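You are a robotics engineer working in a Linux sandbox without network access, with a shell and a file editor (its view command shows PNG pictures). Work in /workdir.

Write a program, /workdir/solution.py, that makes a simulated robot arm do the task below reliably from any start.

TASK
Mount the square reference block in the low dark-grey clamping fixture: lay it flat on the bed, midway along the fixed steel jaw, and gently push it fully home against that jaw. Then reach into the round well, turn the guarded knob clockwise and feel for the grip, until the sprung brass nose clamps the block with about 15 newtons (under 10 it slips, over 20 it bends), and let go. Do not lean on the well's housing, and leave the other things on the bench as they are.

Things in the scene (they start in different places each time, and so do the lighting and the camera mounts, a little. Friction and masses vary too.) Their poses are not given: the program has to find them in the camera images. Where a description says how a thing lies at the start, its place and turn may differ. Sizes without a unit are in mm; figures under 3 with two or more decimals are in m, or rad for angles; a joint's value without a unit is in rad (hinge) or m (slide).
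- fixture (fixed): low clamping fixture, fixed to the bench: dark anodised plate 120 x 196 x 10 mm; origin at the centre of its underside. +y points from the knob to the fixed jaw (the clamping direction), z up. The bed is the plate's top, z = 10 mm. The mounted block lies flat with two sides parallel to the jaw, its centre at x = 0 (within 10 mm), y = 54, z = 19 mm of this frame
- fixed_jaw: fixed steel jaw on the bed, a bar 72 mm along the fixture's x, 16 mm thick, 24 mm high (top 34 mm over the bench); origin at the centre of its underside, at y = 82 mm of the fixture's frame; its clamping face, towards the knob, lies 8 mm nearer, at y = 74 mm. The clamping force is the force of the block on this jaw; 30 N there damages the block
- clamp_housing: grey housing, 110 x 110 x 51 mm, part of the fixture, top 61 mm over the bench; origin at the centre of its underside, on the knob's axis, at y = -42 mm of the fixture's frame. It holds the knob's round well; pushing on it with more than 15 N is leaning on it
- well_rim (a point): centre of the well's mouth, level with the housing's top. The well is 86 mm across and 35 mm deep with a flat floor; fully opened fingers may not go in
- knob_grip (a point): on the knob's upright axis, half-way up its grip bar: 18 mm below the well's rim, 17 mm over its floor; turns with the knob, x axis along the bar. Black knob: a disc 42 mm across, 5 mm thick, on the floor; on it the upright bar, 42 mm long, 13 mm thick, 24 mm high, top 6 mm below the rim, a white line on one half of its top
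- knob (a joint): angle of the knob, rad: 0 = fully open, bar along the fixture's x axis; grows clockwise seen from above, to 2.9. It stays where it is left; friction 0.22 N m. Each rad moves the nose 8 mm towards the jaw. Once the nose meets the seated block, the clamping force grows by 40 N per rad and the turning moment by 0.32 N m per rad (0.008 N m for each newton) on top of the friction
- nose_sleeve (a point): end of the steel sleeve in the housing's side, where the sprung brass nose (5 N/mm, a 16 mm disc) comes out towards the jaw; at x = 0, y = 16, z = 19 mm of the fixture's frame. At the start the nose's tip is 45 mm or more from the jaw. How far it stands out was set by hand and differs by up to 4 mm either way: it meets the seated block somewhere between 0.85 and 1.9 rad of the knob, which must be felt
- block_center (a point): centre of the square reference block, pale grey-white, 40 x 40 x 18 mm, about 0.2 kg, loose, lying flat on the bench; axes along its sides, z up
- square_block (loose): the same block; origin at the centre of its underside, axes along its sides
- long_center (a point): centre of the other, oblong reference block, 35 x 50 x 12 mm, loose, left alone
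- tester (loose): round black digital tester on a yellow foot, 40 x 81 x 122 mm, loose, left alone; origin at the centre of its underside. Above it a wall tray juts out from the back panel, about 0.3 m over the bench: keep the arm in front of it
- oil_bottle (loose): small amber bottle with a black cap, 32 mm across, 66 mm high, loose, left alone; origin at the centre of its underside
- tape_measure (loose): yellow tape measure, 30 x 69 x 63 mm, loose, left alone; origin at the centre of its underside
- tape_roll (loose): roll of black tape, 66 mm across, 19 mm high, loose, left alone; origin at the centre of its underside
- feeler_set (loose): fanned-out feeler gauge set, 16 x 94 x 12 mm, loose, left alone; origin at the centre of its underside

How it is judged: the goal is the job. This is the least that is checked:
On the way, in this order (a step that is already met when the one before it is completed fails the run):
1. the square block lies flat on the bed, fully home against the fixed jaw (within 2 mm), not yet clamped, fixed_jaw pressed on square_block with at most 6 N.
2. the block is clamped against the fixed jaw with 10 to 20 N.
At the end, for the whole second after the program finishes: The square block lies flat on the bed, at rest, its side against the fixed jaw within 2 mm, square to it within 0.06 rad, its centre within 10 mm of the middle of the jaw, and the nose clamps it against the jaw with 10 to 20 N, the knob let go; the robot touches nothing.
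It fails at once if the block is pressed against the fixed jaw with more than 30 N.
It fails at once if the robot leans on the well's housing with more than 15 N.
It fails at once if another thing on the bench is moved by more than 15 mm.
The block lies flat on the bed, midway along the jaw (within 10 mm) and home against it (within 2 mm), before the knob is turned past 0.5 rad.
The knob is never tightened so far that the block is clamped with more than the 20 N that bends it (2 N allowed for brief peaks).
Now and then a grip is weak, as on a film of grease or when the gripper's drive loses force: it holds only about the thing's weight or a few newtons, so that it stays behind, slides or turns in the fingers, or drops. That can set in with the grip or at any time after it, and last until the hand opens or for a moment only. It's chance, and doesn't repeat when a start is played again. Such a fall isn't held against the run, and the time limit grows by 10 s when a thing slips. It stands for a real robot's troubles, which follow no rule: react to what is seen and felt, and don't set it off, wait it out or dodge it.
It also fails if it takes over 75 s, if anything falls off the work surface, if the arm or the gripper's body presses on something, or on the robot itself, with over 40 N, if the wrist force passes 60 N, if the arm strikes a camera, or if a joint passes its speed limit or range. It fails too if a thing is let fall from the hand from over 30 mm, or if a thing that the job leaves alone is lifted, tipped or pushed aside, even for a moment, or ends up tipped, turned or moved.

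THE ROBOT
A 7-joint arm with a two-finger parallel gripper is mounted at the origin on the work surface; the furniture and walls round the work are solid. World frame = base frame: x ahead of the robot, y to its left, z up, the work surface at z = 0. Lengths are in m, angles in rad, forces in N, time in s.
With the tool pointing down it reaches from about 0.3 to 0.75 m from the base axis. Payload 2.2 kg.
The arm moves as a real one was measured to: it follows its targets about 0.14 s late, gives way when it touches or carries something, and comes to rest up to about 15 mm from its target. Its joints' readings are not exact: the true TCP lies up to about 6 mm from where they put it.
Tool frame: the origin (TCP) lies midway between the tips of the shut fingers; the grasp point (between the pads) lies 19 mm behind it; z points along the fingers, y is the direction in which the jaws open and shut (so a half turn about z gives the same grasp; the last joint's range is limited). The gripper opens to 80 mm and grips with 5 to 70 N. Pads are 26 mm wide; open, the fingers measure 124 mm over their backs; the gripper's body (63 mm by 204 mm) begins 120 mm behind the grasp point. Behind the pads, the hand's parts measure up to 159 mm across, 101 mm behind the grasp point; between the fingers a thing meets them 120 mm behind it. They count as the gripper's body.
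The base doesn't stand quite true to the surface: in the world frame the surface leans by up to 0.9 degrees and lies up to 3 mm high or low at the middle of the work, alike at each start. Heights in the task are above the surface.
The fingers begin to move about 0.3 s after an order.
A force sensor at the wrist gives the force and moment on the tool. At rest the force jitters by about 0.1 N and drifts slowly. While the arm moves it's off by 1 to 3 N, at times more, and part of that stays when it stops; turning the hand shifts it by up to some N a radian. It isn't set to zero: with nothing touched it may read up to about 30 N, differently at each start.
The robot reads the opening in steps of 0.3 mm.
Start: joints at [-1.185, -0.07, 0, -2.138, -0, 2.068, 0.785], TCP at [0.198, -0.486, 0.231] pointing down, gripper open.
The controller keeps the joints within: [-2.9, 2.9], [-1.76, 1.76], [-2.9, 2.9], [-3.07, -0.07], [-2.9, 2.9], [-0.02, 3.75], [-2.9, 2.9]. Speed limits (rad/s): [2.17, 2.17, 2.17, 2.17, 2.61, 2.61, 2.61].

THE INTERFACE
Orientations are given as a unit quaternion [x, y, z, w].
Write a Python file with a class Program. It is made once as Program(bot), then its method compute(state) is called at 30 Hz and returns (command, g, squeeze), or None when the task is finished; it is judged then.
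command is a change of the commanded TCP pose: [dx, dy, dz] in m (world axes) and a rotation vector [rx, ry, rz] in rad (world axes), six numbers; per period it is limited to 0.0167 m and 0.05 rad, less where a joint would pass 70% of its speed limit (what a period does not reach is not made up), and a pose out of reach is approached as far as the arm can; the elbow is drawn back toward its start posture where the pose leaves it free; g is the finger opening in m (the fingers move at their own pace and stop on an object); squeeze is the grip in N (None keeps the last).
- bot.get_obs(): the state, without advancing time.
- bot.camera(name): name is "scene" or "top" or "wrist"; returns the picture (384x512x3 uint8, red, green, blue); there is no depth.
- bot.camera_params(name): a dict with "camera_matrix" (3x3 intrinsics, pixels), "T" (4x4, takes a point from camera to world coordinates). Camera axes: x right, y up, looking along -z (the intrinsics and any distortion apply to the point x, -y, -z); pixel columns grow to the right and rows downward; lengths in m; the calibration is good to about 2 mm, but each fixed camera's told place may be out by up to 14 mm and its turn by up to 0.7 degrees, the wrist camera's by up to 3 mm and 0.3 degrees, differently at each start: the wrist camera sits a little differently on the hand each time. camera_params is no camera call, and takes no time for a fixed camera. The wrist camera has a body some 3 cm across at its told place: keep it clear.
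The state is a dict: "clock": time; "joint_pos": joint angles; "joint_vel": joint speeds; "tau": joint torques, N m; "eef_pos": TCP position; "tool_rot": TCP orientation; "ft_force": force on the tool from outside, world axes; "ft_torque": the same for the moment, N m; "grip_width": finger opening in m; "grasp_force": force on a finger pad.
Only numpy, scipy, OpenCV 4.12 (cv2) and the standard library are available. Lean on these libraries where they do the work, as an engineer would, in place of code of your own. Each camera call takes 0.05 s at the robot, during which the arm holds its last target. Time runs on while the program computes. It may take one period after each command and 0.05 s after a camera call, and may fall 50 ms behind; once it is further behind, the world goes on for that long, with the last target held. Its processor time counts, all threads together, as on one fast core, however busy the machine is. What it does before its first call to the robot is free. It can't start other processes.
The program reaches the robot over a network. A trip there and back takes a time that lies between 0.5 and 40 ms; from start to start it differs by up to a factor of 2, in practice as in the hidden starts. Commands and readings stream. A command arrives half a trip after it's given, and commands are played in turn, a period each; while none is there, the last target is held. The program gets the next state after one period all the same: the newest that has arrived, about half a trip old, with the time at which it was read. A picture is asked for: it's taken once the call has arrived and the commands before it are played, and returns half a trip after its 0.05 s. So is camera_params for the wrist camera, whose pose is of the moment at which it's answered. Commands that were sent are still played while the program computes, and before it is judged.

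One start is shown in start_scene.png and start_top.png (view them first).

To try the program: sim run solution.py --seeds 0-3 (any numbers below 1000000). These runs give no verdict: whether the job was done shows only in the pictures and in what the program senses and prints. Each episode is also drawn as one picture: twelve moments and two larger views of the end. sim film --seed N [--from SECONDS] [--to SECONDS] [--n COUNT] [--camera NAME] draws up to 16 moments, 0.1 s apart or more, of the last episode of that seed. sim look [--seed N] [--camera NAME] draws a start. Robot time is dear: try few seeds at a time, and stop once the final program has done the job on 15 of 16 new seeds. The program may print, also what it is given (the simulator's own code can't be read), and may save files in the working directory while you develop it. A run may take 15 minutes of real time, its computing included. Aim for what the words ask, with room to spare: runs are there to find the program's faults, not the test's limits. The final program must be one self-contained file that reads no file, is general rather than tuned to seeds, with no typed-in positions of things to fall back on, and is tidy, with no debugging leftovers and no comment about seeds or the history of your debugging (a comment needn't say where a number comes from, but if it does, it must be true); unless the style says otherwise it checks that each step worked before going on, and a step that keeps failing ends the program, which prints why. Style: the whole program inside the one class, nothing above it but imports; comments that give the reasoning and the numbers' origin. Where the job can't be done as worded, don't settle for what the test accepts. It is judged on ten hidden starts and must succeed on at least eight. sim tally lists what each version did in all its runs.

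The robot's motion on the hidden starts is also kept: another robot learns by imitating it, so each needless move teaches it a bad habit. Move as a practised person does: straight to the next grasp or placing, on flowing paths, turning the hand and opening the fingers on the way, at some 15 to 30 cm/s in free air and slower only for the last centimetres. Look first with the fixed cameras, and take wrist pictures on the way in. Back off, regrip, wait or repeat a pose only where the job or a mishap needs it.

```bash
cd /workdir; ls -la; sim --help; nproc; python3 -V
```

View /workdir/start_scene.png

View /workdir/start_top.png

```text
total 484
drwxr-xr-x  3 agent agent   4096 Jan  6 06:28 .
drwxr-xr-x 23 root  root    4096 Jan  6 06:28 ..
drwxr-xr-x  2 agent agent   4096 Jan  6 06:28 pics
-rw-r--r--  1 agent agent 226288 Jan  1  1970 start_scene.png
-rw-r--r--  1 agent agent 253568 Jan  1  1970 start_top.png
usage: sim [-h] {run,look,film,tally} ...

positional arguments:
  {run,look,film,tally}

options:
  -h, --help            show this help message and exit
4
Python 3.13.15
```

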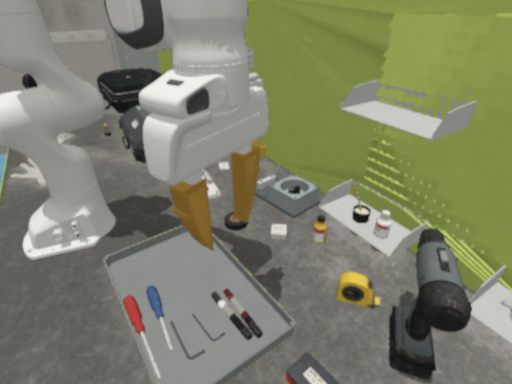

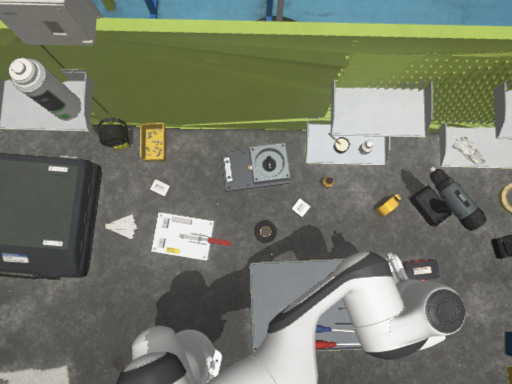

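```bash
cd /workdir; ls pics; for c in run look film tally; do sim $c --help; done; python3 -c "import cv2,scipy,numpy;print(cv2.__version__,scipy.__version__,numpy.__version__)"; python3 -c "import matplotlib"; sim look --seed 1 --camera top; sim look --seed 2
```

```text
usage: sim run [-h] [--seeds SEEDS] [--film] program

positional arguments:
  program

options:
  -h, --help     show this help message and exit
  --seeds SEEDS
  --film
usage: sim look [-h] [--seed SEED] [--camera CAMERA]

options:
  -h, --help       show this help message and exit
  --seed SEED
  --camera CAMERA
usage: sim film [-h] [--seed SEED] [--from START] [--to STOP] [--n N]
                [--camera CAMERA]

options:
  -h, --help       show this help message and exit
  --seed SEED
  --from START
  --to STOP
  --n N
  --camera CAMERA
usage: sim tally [-h] [program]

positional arguments:
  program

options:
  -h, --help  show this help message and exit
4.12.0 1.16.1 2.3.5
picture: /workdir/pics/look_1.png
picture: /workdir/pics/look_2.png
Traceback (most recent call last):
  File "<string>", line 1, in <module>
    import matplotlib
ModuleNotFoundError: No module named 'matplotlib'
```

```bash
cd /workdir; mkdir -p d; cat > grab.py <<'E'
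import numpy as np, cv2, pickle, os, glob
class Program:
    def __init__(s,bot):
        s.bot=bot
    def compute(s,st):
        n=len(glob.glob('/workdir/d/s*.pkl'))
        D={'st':st}
        for c in ('top','scene','wrist'):
            D[c]=(s.bot.camera(c),s.bot.camera_params(c))
        pickle.dump(D,open(f'/workdir/d/s{n}.pkl','wb'))
        if n==0:
            print(st)
            for c in ('top','scene','wrist'): print(c,D[c][1])
        return None
E
time sim run grab.py --seeds 0-7; ls d pics
```

```text
seed 0: ran (1.61 s)
  peaks (forces smoothed over 0.04 s; joint_speed as a share of its limit): {'wrist_N': 0.07, 'joint_speed': 0.0}
  printed:
    {'clock': 0.0, 'joint_pos': array([-1.18500118e+00, -7.07100528e-02,  3.19430493e-05, -2.13829742e+00,
           -1.04112447e-07,  2.06785595e+00,  7.85002176e-01]), 'joint_vel': array([-0.00078404,  0.00026344, -0.00067286,  0.00046105,  0.00055617,
            0.00152789, -0.00011214]), 'tau': array([-1.92517850e-01, -2.74610041e+01, -2.63446273e-01,  2.26525980e+01,
            5.50079015e-01,  2.41772866e+00, -1.09874183e-02]), 'eef_pos': array([ 0.19755286, -0.48636228,  0.23127275]), 'tool_rot': array([ 8.29555148e-01, -5.58424784e-01,  1.10744388e-04,  7.59639537e-05]), 'ft_force': array([ 2.34671744,  4.27910002, -7.15273807]), 'ft_torque': array([ 0.13517027, -0.01342453,  0.03333423]), 'grasp_force': 0.0, 'grip_width': 0.080372}
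    top {'camera_matrix': array([[456.64450882,   0.        , 248.78815934],
           [  0.        , 456.64450882, 194.28728393],
           [  0.        ,   0.        ,   1.        ]]), 'T': array([[-3.04258893e-03,  9.91435954e-01, -1.30558383e-01,
             2.97476031e-01],
           [-9.99995057e-01, -3.12002679e-03, -3.88583645e-04,
            -1.50302531e-01],
           [-7.92601450e-04,  1.30556555e-01,  9.91440547e-01,
             1.37317760e+00],
           [ 0.00000000e+00,  0.00000000e+00,  0.00000000e+00,
             1.00000000e+00]])}
    scene {'camera_matrix': array([[310.40928386,   0.        , 253.73123777],
           [  0.        , 310.40928386, 180.03283524],
           [  0.        ,   0.        ,   1.        ]]), 'T': array([[ 0.86297089,  0.27384421, -0.4246064 ,  0.048874  ],
           [-0.50438431,  0.41764301, -0.75575842, -0.87843351],
           [-0.02962617,  0.86636232,  0.49853648,  0.53218121],
           [ 0.        ,  0.        ,  0.        ,  1.        ]])}
    wrist {'camera_matrix': array([[285.25759613,   0.        , 254.62530116],
           [  0.        , 285.25759613, 195.68327246],
           [  0.        ,   0.        ,   1.        ]]), 'T': array([[-0.92668478,  0.36619638,  0.08459037,  0.21396189],
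           [-0.3758377 , -0.90359752, -0.20556638, -0.55055927],
           [ 0.00115798, -0.22228749,  0.97498048,  0.41660501],
           [ 0.        ,  0.        ,  0.        ,  1.        ]])}
seed 1: ran (1.61 s)
  peaks (forces smoothed over 0.04 s; joint_speed as a share of its limit): {'wrist_N': 0.07, 'joint_speed': 0.0}
  printed:
    {'clock': 0.0, 'joint_pos': array([-1.18499981e+00, -7.07087962e-02,  3.00308033e-05, -2.13829879e+00,
            2.83231828e-07,  2.06785957e+00,  7.84999466e-01]), 'joint_vel': array([-0.00067513,  0.00054001,  0.00074799,  0.00110532,  0.00064965,
            0.0009626 ,  0.00010121]), 'tau': array([-1.90231434e-01, -2.74439910e+01, -2.55267454e-01,  2.26728502e+01,
            5.65234073e-01,  2.42426289e+00, -1.12537978e-02]), 'eef_pos': array([ 0.19755286, -0.48636274,  0.23127178]), 'tool_rot': array([ 8.29555703e-01, -5.58423959e-01,  1.11294076e-04,  7.60475639e-05]), 'ft_force': array([ 0.57332896, -4.24429817, -1.8488796 ]), 'ft_torque': array([ 0.01483903, -0.01255552,  0.00601937]), 'grasp_force': 0.0, 'grip_width': 0.080372}
    top {'camera_matrix': array([[456.64450882,   0.        , 248.78815934],
           [  0.        , 456.64450882, 194.28728393],
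           [  0.        ,   0.        ,   1.        ]]), 'T': array([[-1.89239897e-02,  9.94096316e-01, -1.06838182e-01,
             2.87422114e-01],
           [-9.99817029e-01, -1.91138709e-02, -7.53489442e-04,
            -1.57950646e-01],
           [-2.79113229e-03,  1.06804374e-01,  9.94276136e-01,
             1.36226654e+00],
           [ 0.00000000e+00,  0.00000000e+00,  0.00000000e+00,
             1.00000000e+00]])}
    scene {'camera_matrix': array([[310.40928386,   0.        , 253.73123777],
           [  0.        , 310.40928386, 180.03283524],
           [  0.        ,   0.        ,   1.        ]]), 'T': array([[ 8.63755648e-01,  2.50007927e-01, -4.37518249e-01,
             6.85349716e-02],
           [-5.03909908e-01,  4.30249619e-01, -7.48972676e-01,
            -8.57701683e-01],
           [ 9.92953740e-04,  8.67399160e-01,  4.97612009e-01,
             5.27347509e-01],
           [ 0.00000000e+00,  0.00000000e+00,  0.00000000e+00,
             1.00000000e+00]])}
    wrist {'camera_matrix': array([[285.25759613,   0.        , 254.62530116],
           [  0.        , 285.25759613, 195.68327246],
           [  0.        ,   0.        ,   1.        ]]), 'T': array([[-0.92668478,  0.36619638,  0.08459037,  0.21396192],
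           [-0.3758377 , -0.90359752, -0.20556638, -0.55055934],
           [ 0.00115798, -0.22228749,  0.97498048,  0.41660226],
           [ 0.        ,  0.        ,  0.        ,  1.        ]])}
seed 2: ran (1.61 s)
  peaks (forces smoothed over 0.04 s; joint_speed as a share of its limit): {'wrist_N': 0.07, 'joint_speed': 0.0}
  printed:
    {'clock': 0.0, 'joint_pos': array([-1.18499796e+00, -7.07087493e-02,  3.09126971e-05, -2.13829755e+00,
           -1.20858980e-06,  2.06786067e+00,  7.85000380e-01]), 'joint_vel': array([ 4.24930166e-04,  8.37147273e-04,  3.90212485e-04, -8.18744049e-05,
            5.57718513e-04,  5.82608374e-04, -1.28991659e-04]), 'tau': array([ -0.19282477, -27.45960713,  -0.28069488,  22.65241241,
             0.55473994,   2.41888332,  -0.02938978]), 'eef_pos': array([ 0.19755418, -0.48636313,  0.23127242]), 'tool_rot': array([ 8.29556407e-01, -5.58422912e-01,  1.11860560e-04,  7.72565690e-05]), 'ft_force': array([-0.17752582, -1.48175869, -6.18217273]), 'ft_torque': array([ 0.04064507, -0.08480982,  0.01695324]), 'grasp_force': 0.0, 'grip_width': 0.080372}
    top {'camera_matrix': array([[456.64450882,   0.        , 248.78815934],
           [  0.        , 456.64450882, 194.28728393],
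           [  0.        ,   0.        ,   1.        ]]), 'T': array([[-0.03044524,  0.99092428, -0.13092809,  0.28048461],
           [-0.99947741, -0.03160465, -0.00678605, -0.16937959],
           [-0.0108624 ,  0.13065307,  0.99136864,  1.40000962],
           [ 0.        ,  0.        ,  0.        ,  1.        ]])}
    scene {'camera_matrix': array([[310.40928386,   0.        , 253.73123777],
           [  0.        , 310.40928386, 180.03283524],
           [  0.        ,   0.        ,   1.        ]]), 'T': array([[ 0.86784829,  0.24694688, -0.43111088,  0.04164166],
           [-0.49680133,  0.44054266, -0.74773699, -0.87228899],
           [ 0.00527142,  0.86309872,  0.50500773,  0.53281181],
           [ 0.        ,  0.        ,  0.        ,  1.        ]])}
    wrist {'camera_matrix': array([[285.25759613,   0.        , 254.62530116],
           [  0.        , 285.25759613, 195.68327246],
           [  0.        ,   0.        ,   1.        ]]), 'T': array([[-0.92668478,  0.36619638,  0.08459037,  0.2139652 ],
           [-0.3758377 , -0.90359752, -0.20556638, -0.55056194],
           [ 0.00115798, -0.22228749,  0.97498048,  0.41659824],
           [ 0.        ,  0.        ,  0.        ,  1.        ]])}
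seed 3: ran (1.6 s)
  peaks (forces smoothed over 0.04 s; joint_speed as a share of its limit): {'wrist_N': 0.07, 'joint_speed': 0.0}
  printed:
    {'clock': 0.0, 'joint_pos': array([-1.18499929e+00, -7.07089960e-02,  2.95431609e-05, -2.13829771e+00,
            2.12870785e-06,  2.06785885e+00,  7.85000812e-01]), 'joint_vel': array([ 3.61934909e-05,  9.84127803e-04, -2.03055090e-04,  9.15212438e-05,
            1.96913501e-04, -5.58186428e-05, -2.26109651e-04]), 'tau': array([-1.75552038e-01, -2.74523419e+01, -2.71812528e-01,  2.26368751e+01,
            5.54297627e-01,  2.42875815e+00, -7.70309026e-03]), 'eef_pos': array([ 0.19755337, -0.48636281,  0.23127232]), 'tool_rot': array([ 8.29555090e-01, -5.58424870e-01,  1.11988344e-04,  7.55162504e-05]), 'ft_force': array([2.0698956 , 0.10478152, 0.41421999]), 'ft_torque': array([-0.00578061, -0.03221135,  0.00912924]), 'grasp_force': 0.0, 'grip_width': 0.080372}
    top {'camera_matrix': array([[456.64450882,   0.        , 248.78815934],
           [  0.        , 456.64450882, 194.28728393],
           [  0.        ,   0.        ,   1.        ]]), 'T': array([[-1.21324865e-02,  9.93400033e-01, -1.14057782e-01,
             2.94843686e-01],
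           [-9.99925006e-01, -1.22436799e-02, -2.74381674e-04,
            -1.69293687e-01],
           [-1.66905774e-03,  1.14045900e-01,  9.93474080e-01,
             1.39332350e+00],
           [ 0.00000000e+00,  0.00000000e+00,  0.00000000e+00,
             1.00000000e+00]])}
    scene {'camera_matrix': array([[310.40928386,   0.        , 253.73123777],
           [  0.        , 310.40928386, 180.03283524],
           [  0.        ,   0.        ,   1.        ]]), 'T': array([[ 0.88294684,  0.21192286, -0.41891954,  0.05376889],
           [-0.46851746,  0.45465833, -0.75748082, -0.85881629],
           [ 0.02993776,  0.86508641,  0.5007287 ,  0.5377545 ],
           [ 0.        ,  0.        ,  0.        ,  1.        ]])}
    wrist {'camera_matrix': array([[285.25759613,   0.        , 254.62530116],
           [  0.        , 285.25759613, 195.68327246],
           [  0.        ,   0.        ,   1.        ]]), 'T': array([[-0.92668484,  0.36619622,  0.0845904 ,  0.21396287],
           [-0.37583755, -0.90359753, -0.20556665, -0.55056024],
           [ 0.00115795, -0.22228774,  0.97498042,  0.41660339],
           [ 0.        ,  0.        ,  0.        ,  1.        ]])}
seed 4: ran (1.61 s)
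  peaks (forces smoothed over 0.04 s; joint_speed as a share of its limit): {'wrist_N': 0.07, 'joint_speed': 0.0}
seed 5: ran (1.57 s)
  peaks (forces smoothed over 0.04 s; joint_speed as a share of its limit): {'wrist_N': 0.07, 'joint_speed': 0.0}
seed 6: ran (1.61 s)
  peaks (forces smoothed over 0.04 s; joint_speed as a share of its limit): {'wrist_N': 0.07, 'joint_speed': 0.0}
seed 7: ran (1.6 s)
  peaks (forces smoothed over 0.04 s; joint_speed as a share of its limit): {'wrist_N': 0.07, 'joint_speed': 0.0}
8 run
d:
s0.pkl
s1.pkl

pics:
look_1.png
look_2.png

real	0m31.614s
user	0m0.046s
sys	0m0.004s
```

```bash
cd /workdir; rm d/*; cat > grab.py <<'E'
import numpy as np, cv2, pickle
class Program:
    def __init__(s,bot):
        s.bot=bot
    def compute(s,st):
        D={'st':st}
        for c in ('top','scene','wrist'):
            D[c]=(s.bot.camera(c),s.bot.camera_params(c))
        n='%06d'%(abs(D['top'][1]['T'][0,3])*1e8%1e6)
        pickle.dump(D,open(f'/workdir/d/s{n}.pkl','wb'))
        print('id',n)
        return None
E
sim run grab.py --seeds 0-11 | grep -E "seed|id" > ids.txt; python3 - <<'E'
import re,os
t=open('ids.txt').read()
for s,i in re.findall(r'seed (\d+):.*?id (\d+)',t,re.S): os.rename(f'd/s{i}.pkl',f'd/start{s}.pkl')
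import pickle,cv2,numpy as np
ims=[pickle.load(open(f'd/start{s}.pkl','rb'))['top'][0][90:290,130:400,::-1] for s in range(12)]
ims=[cv2.resize(i,None,fx=2,fy=2,interpolation=cv2.INTER_CUBIC) for i in ims]
cv2.imwrite('pics/m.png',np.vstack([np.hstack(ims[i:i+3]) for i in range(0,12,3)]))
D=pickle.load(open(f'd/start0.pkl','rb'))
cv2.imwrite('pics/w.png',cv2.resize(np.hstack([D['wrist'][0],D['scene'][0]])[...,::-1],None,fx=1.6,fy=1.6))
E
```

View /workdir/pics/m.png

View /workdir/pics/w.png

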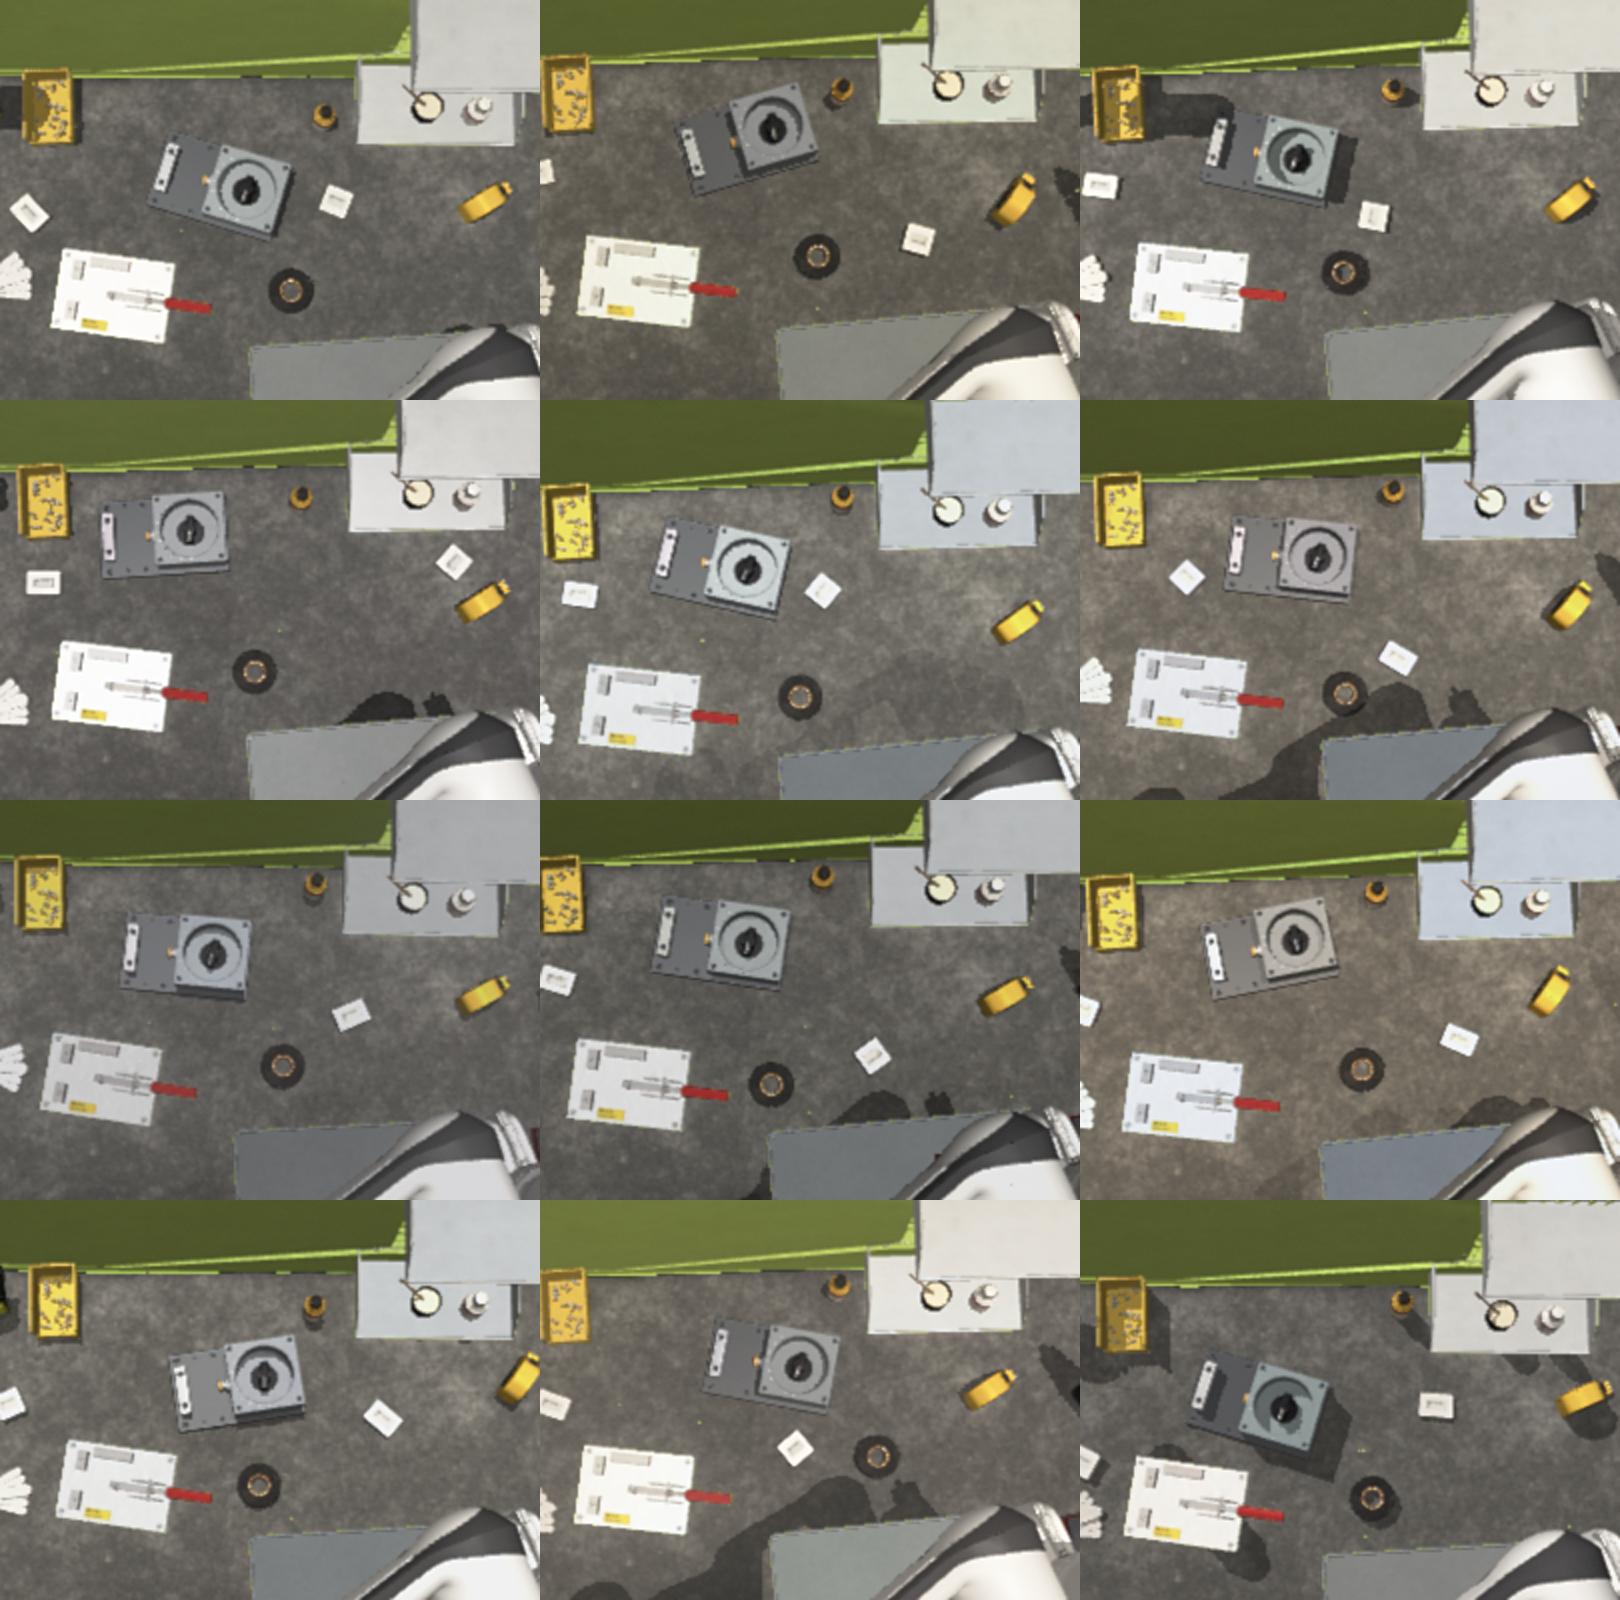

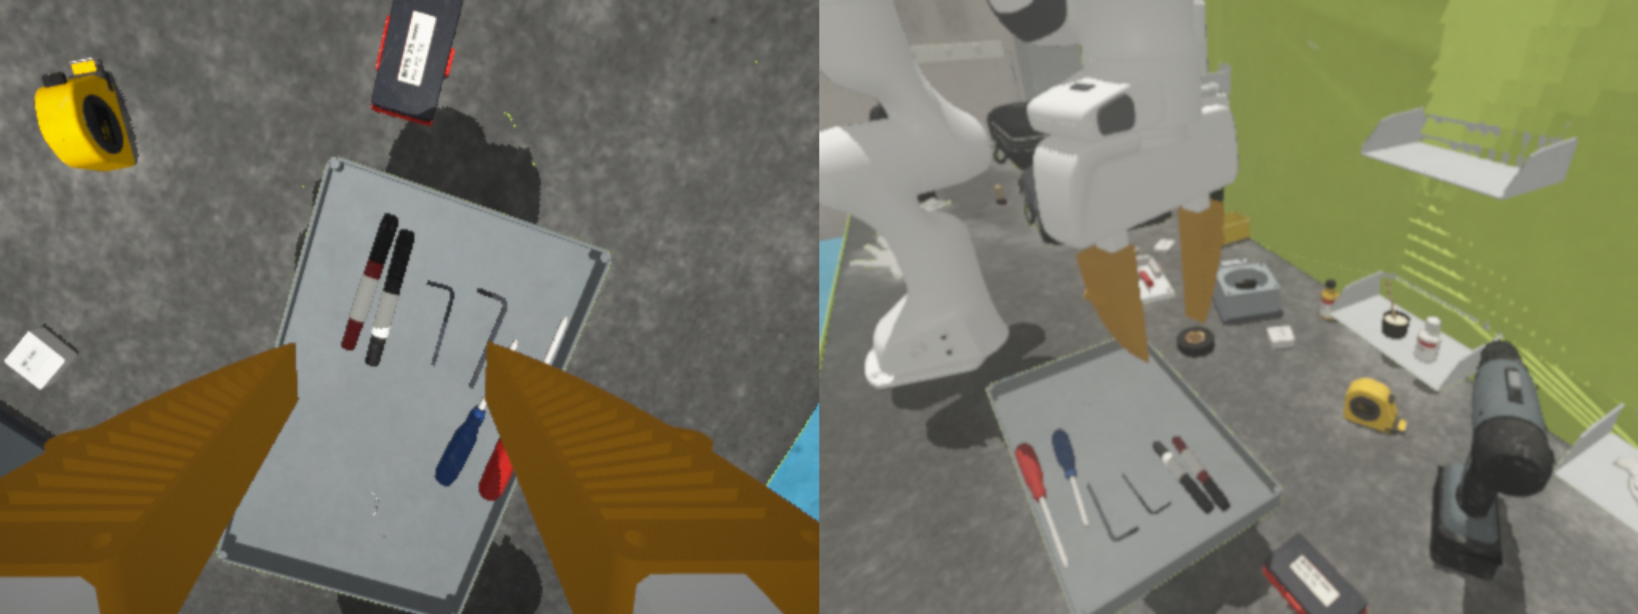

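```bash
cd /workdir; cat > u.py <<'E'
import pickle,cv2,numpy as np
def proj(P,cp):
    T=cp['T'];K=cp['camera_matrix']
    c=(np.asarray(P)-T[:3,3])@T[:3,:3]
    c=c*[1,-1,-1]
    u=c@K.T
    return u[...,:2]/u[...,2:]
def ortho(img,cp,z,x0,x1,y0,y1,res):
    xs=np.arange(x1,x0,-res);ys=np.arange(y1,y0,-res)
    X,Y=np.meshgrid(xs,ys,indexing='ij')
    uv=proj(np.stack([X,Y,np.full_like(X,z)],-1),cp).astype(np.float32)
    return cv2.remap(img,uv[...,0],uv[...,1],cv2.INTER_CUBIC)
E
python3 - <<'E'
from u import *
ims=[]
for s in (1,3,5,6,8,11):
    D=pickle.load(open(f'd/start{s}.pkl','rb'))
    o=ortho(*D['top'],0.015,0.25,0.75,-0.5,0.4,0.001).copy()
    for x in np.arange(0.3,0.75,0.1): cv2.putText(o,'%.1f'%x,(0,int((0.75-x)*1000)),0,0.5,(255,0,0),1); cv2.line(o,(0,int((0.75-x)*1000)),(900,int((0.75-x)*1000)),(255,0,0))
    for y in np.arange(-0.4,0.4,0.1): cv2.putText(o,'%.1f'%y,(int((0.4-y)*1000),490),0,0.5,(255,0,0),1)
    ims.append(o[...,::-1])
cv2.imwrite('pics/m.png',np.vstack([np.hstack(ims[i:i+2]) for i in range(0,6,2)]))
from scipy.spatial.transform import Rotation as R
st=D['st'];Rt=R.from_quat(st['tool_rot']).as_matrix();T=D['wrist'][1]['T']
print(Rt);print(Rt.T@(T[:3,3]-st['eef_pos']),Rt.T@T[:3,:3])
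E
```

View /workdir/pics/m.png

```text
[[ 3.76324549e-01 -9.26487897e-01  1.00123478e-04]
 [-9.26487864e-01 -3.76324562e-01 -2.49469654e-04]
 [ 2.68809539e-04  1.11836753e-06 -9.99999964e-01]]
[ 0.0657048   0.00895537 -0.1853081 ] [[-5.25137778e-04  9.74921013e-01  2.22550539e-01]
 [ 9.99999193e-01  7.69457992e-04 -1.01111151e-03]
 [-1.15699714e-03  2.22549828e-01 -9.74920630e-01]]
```

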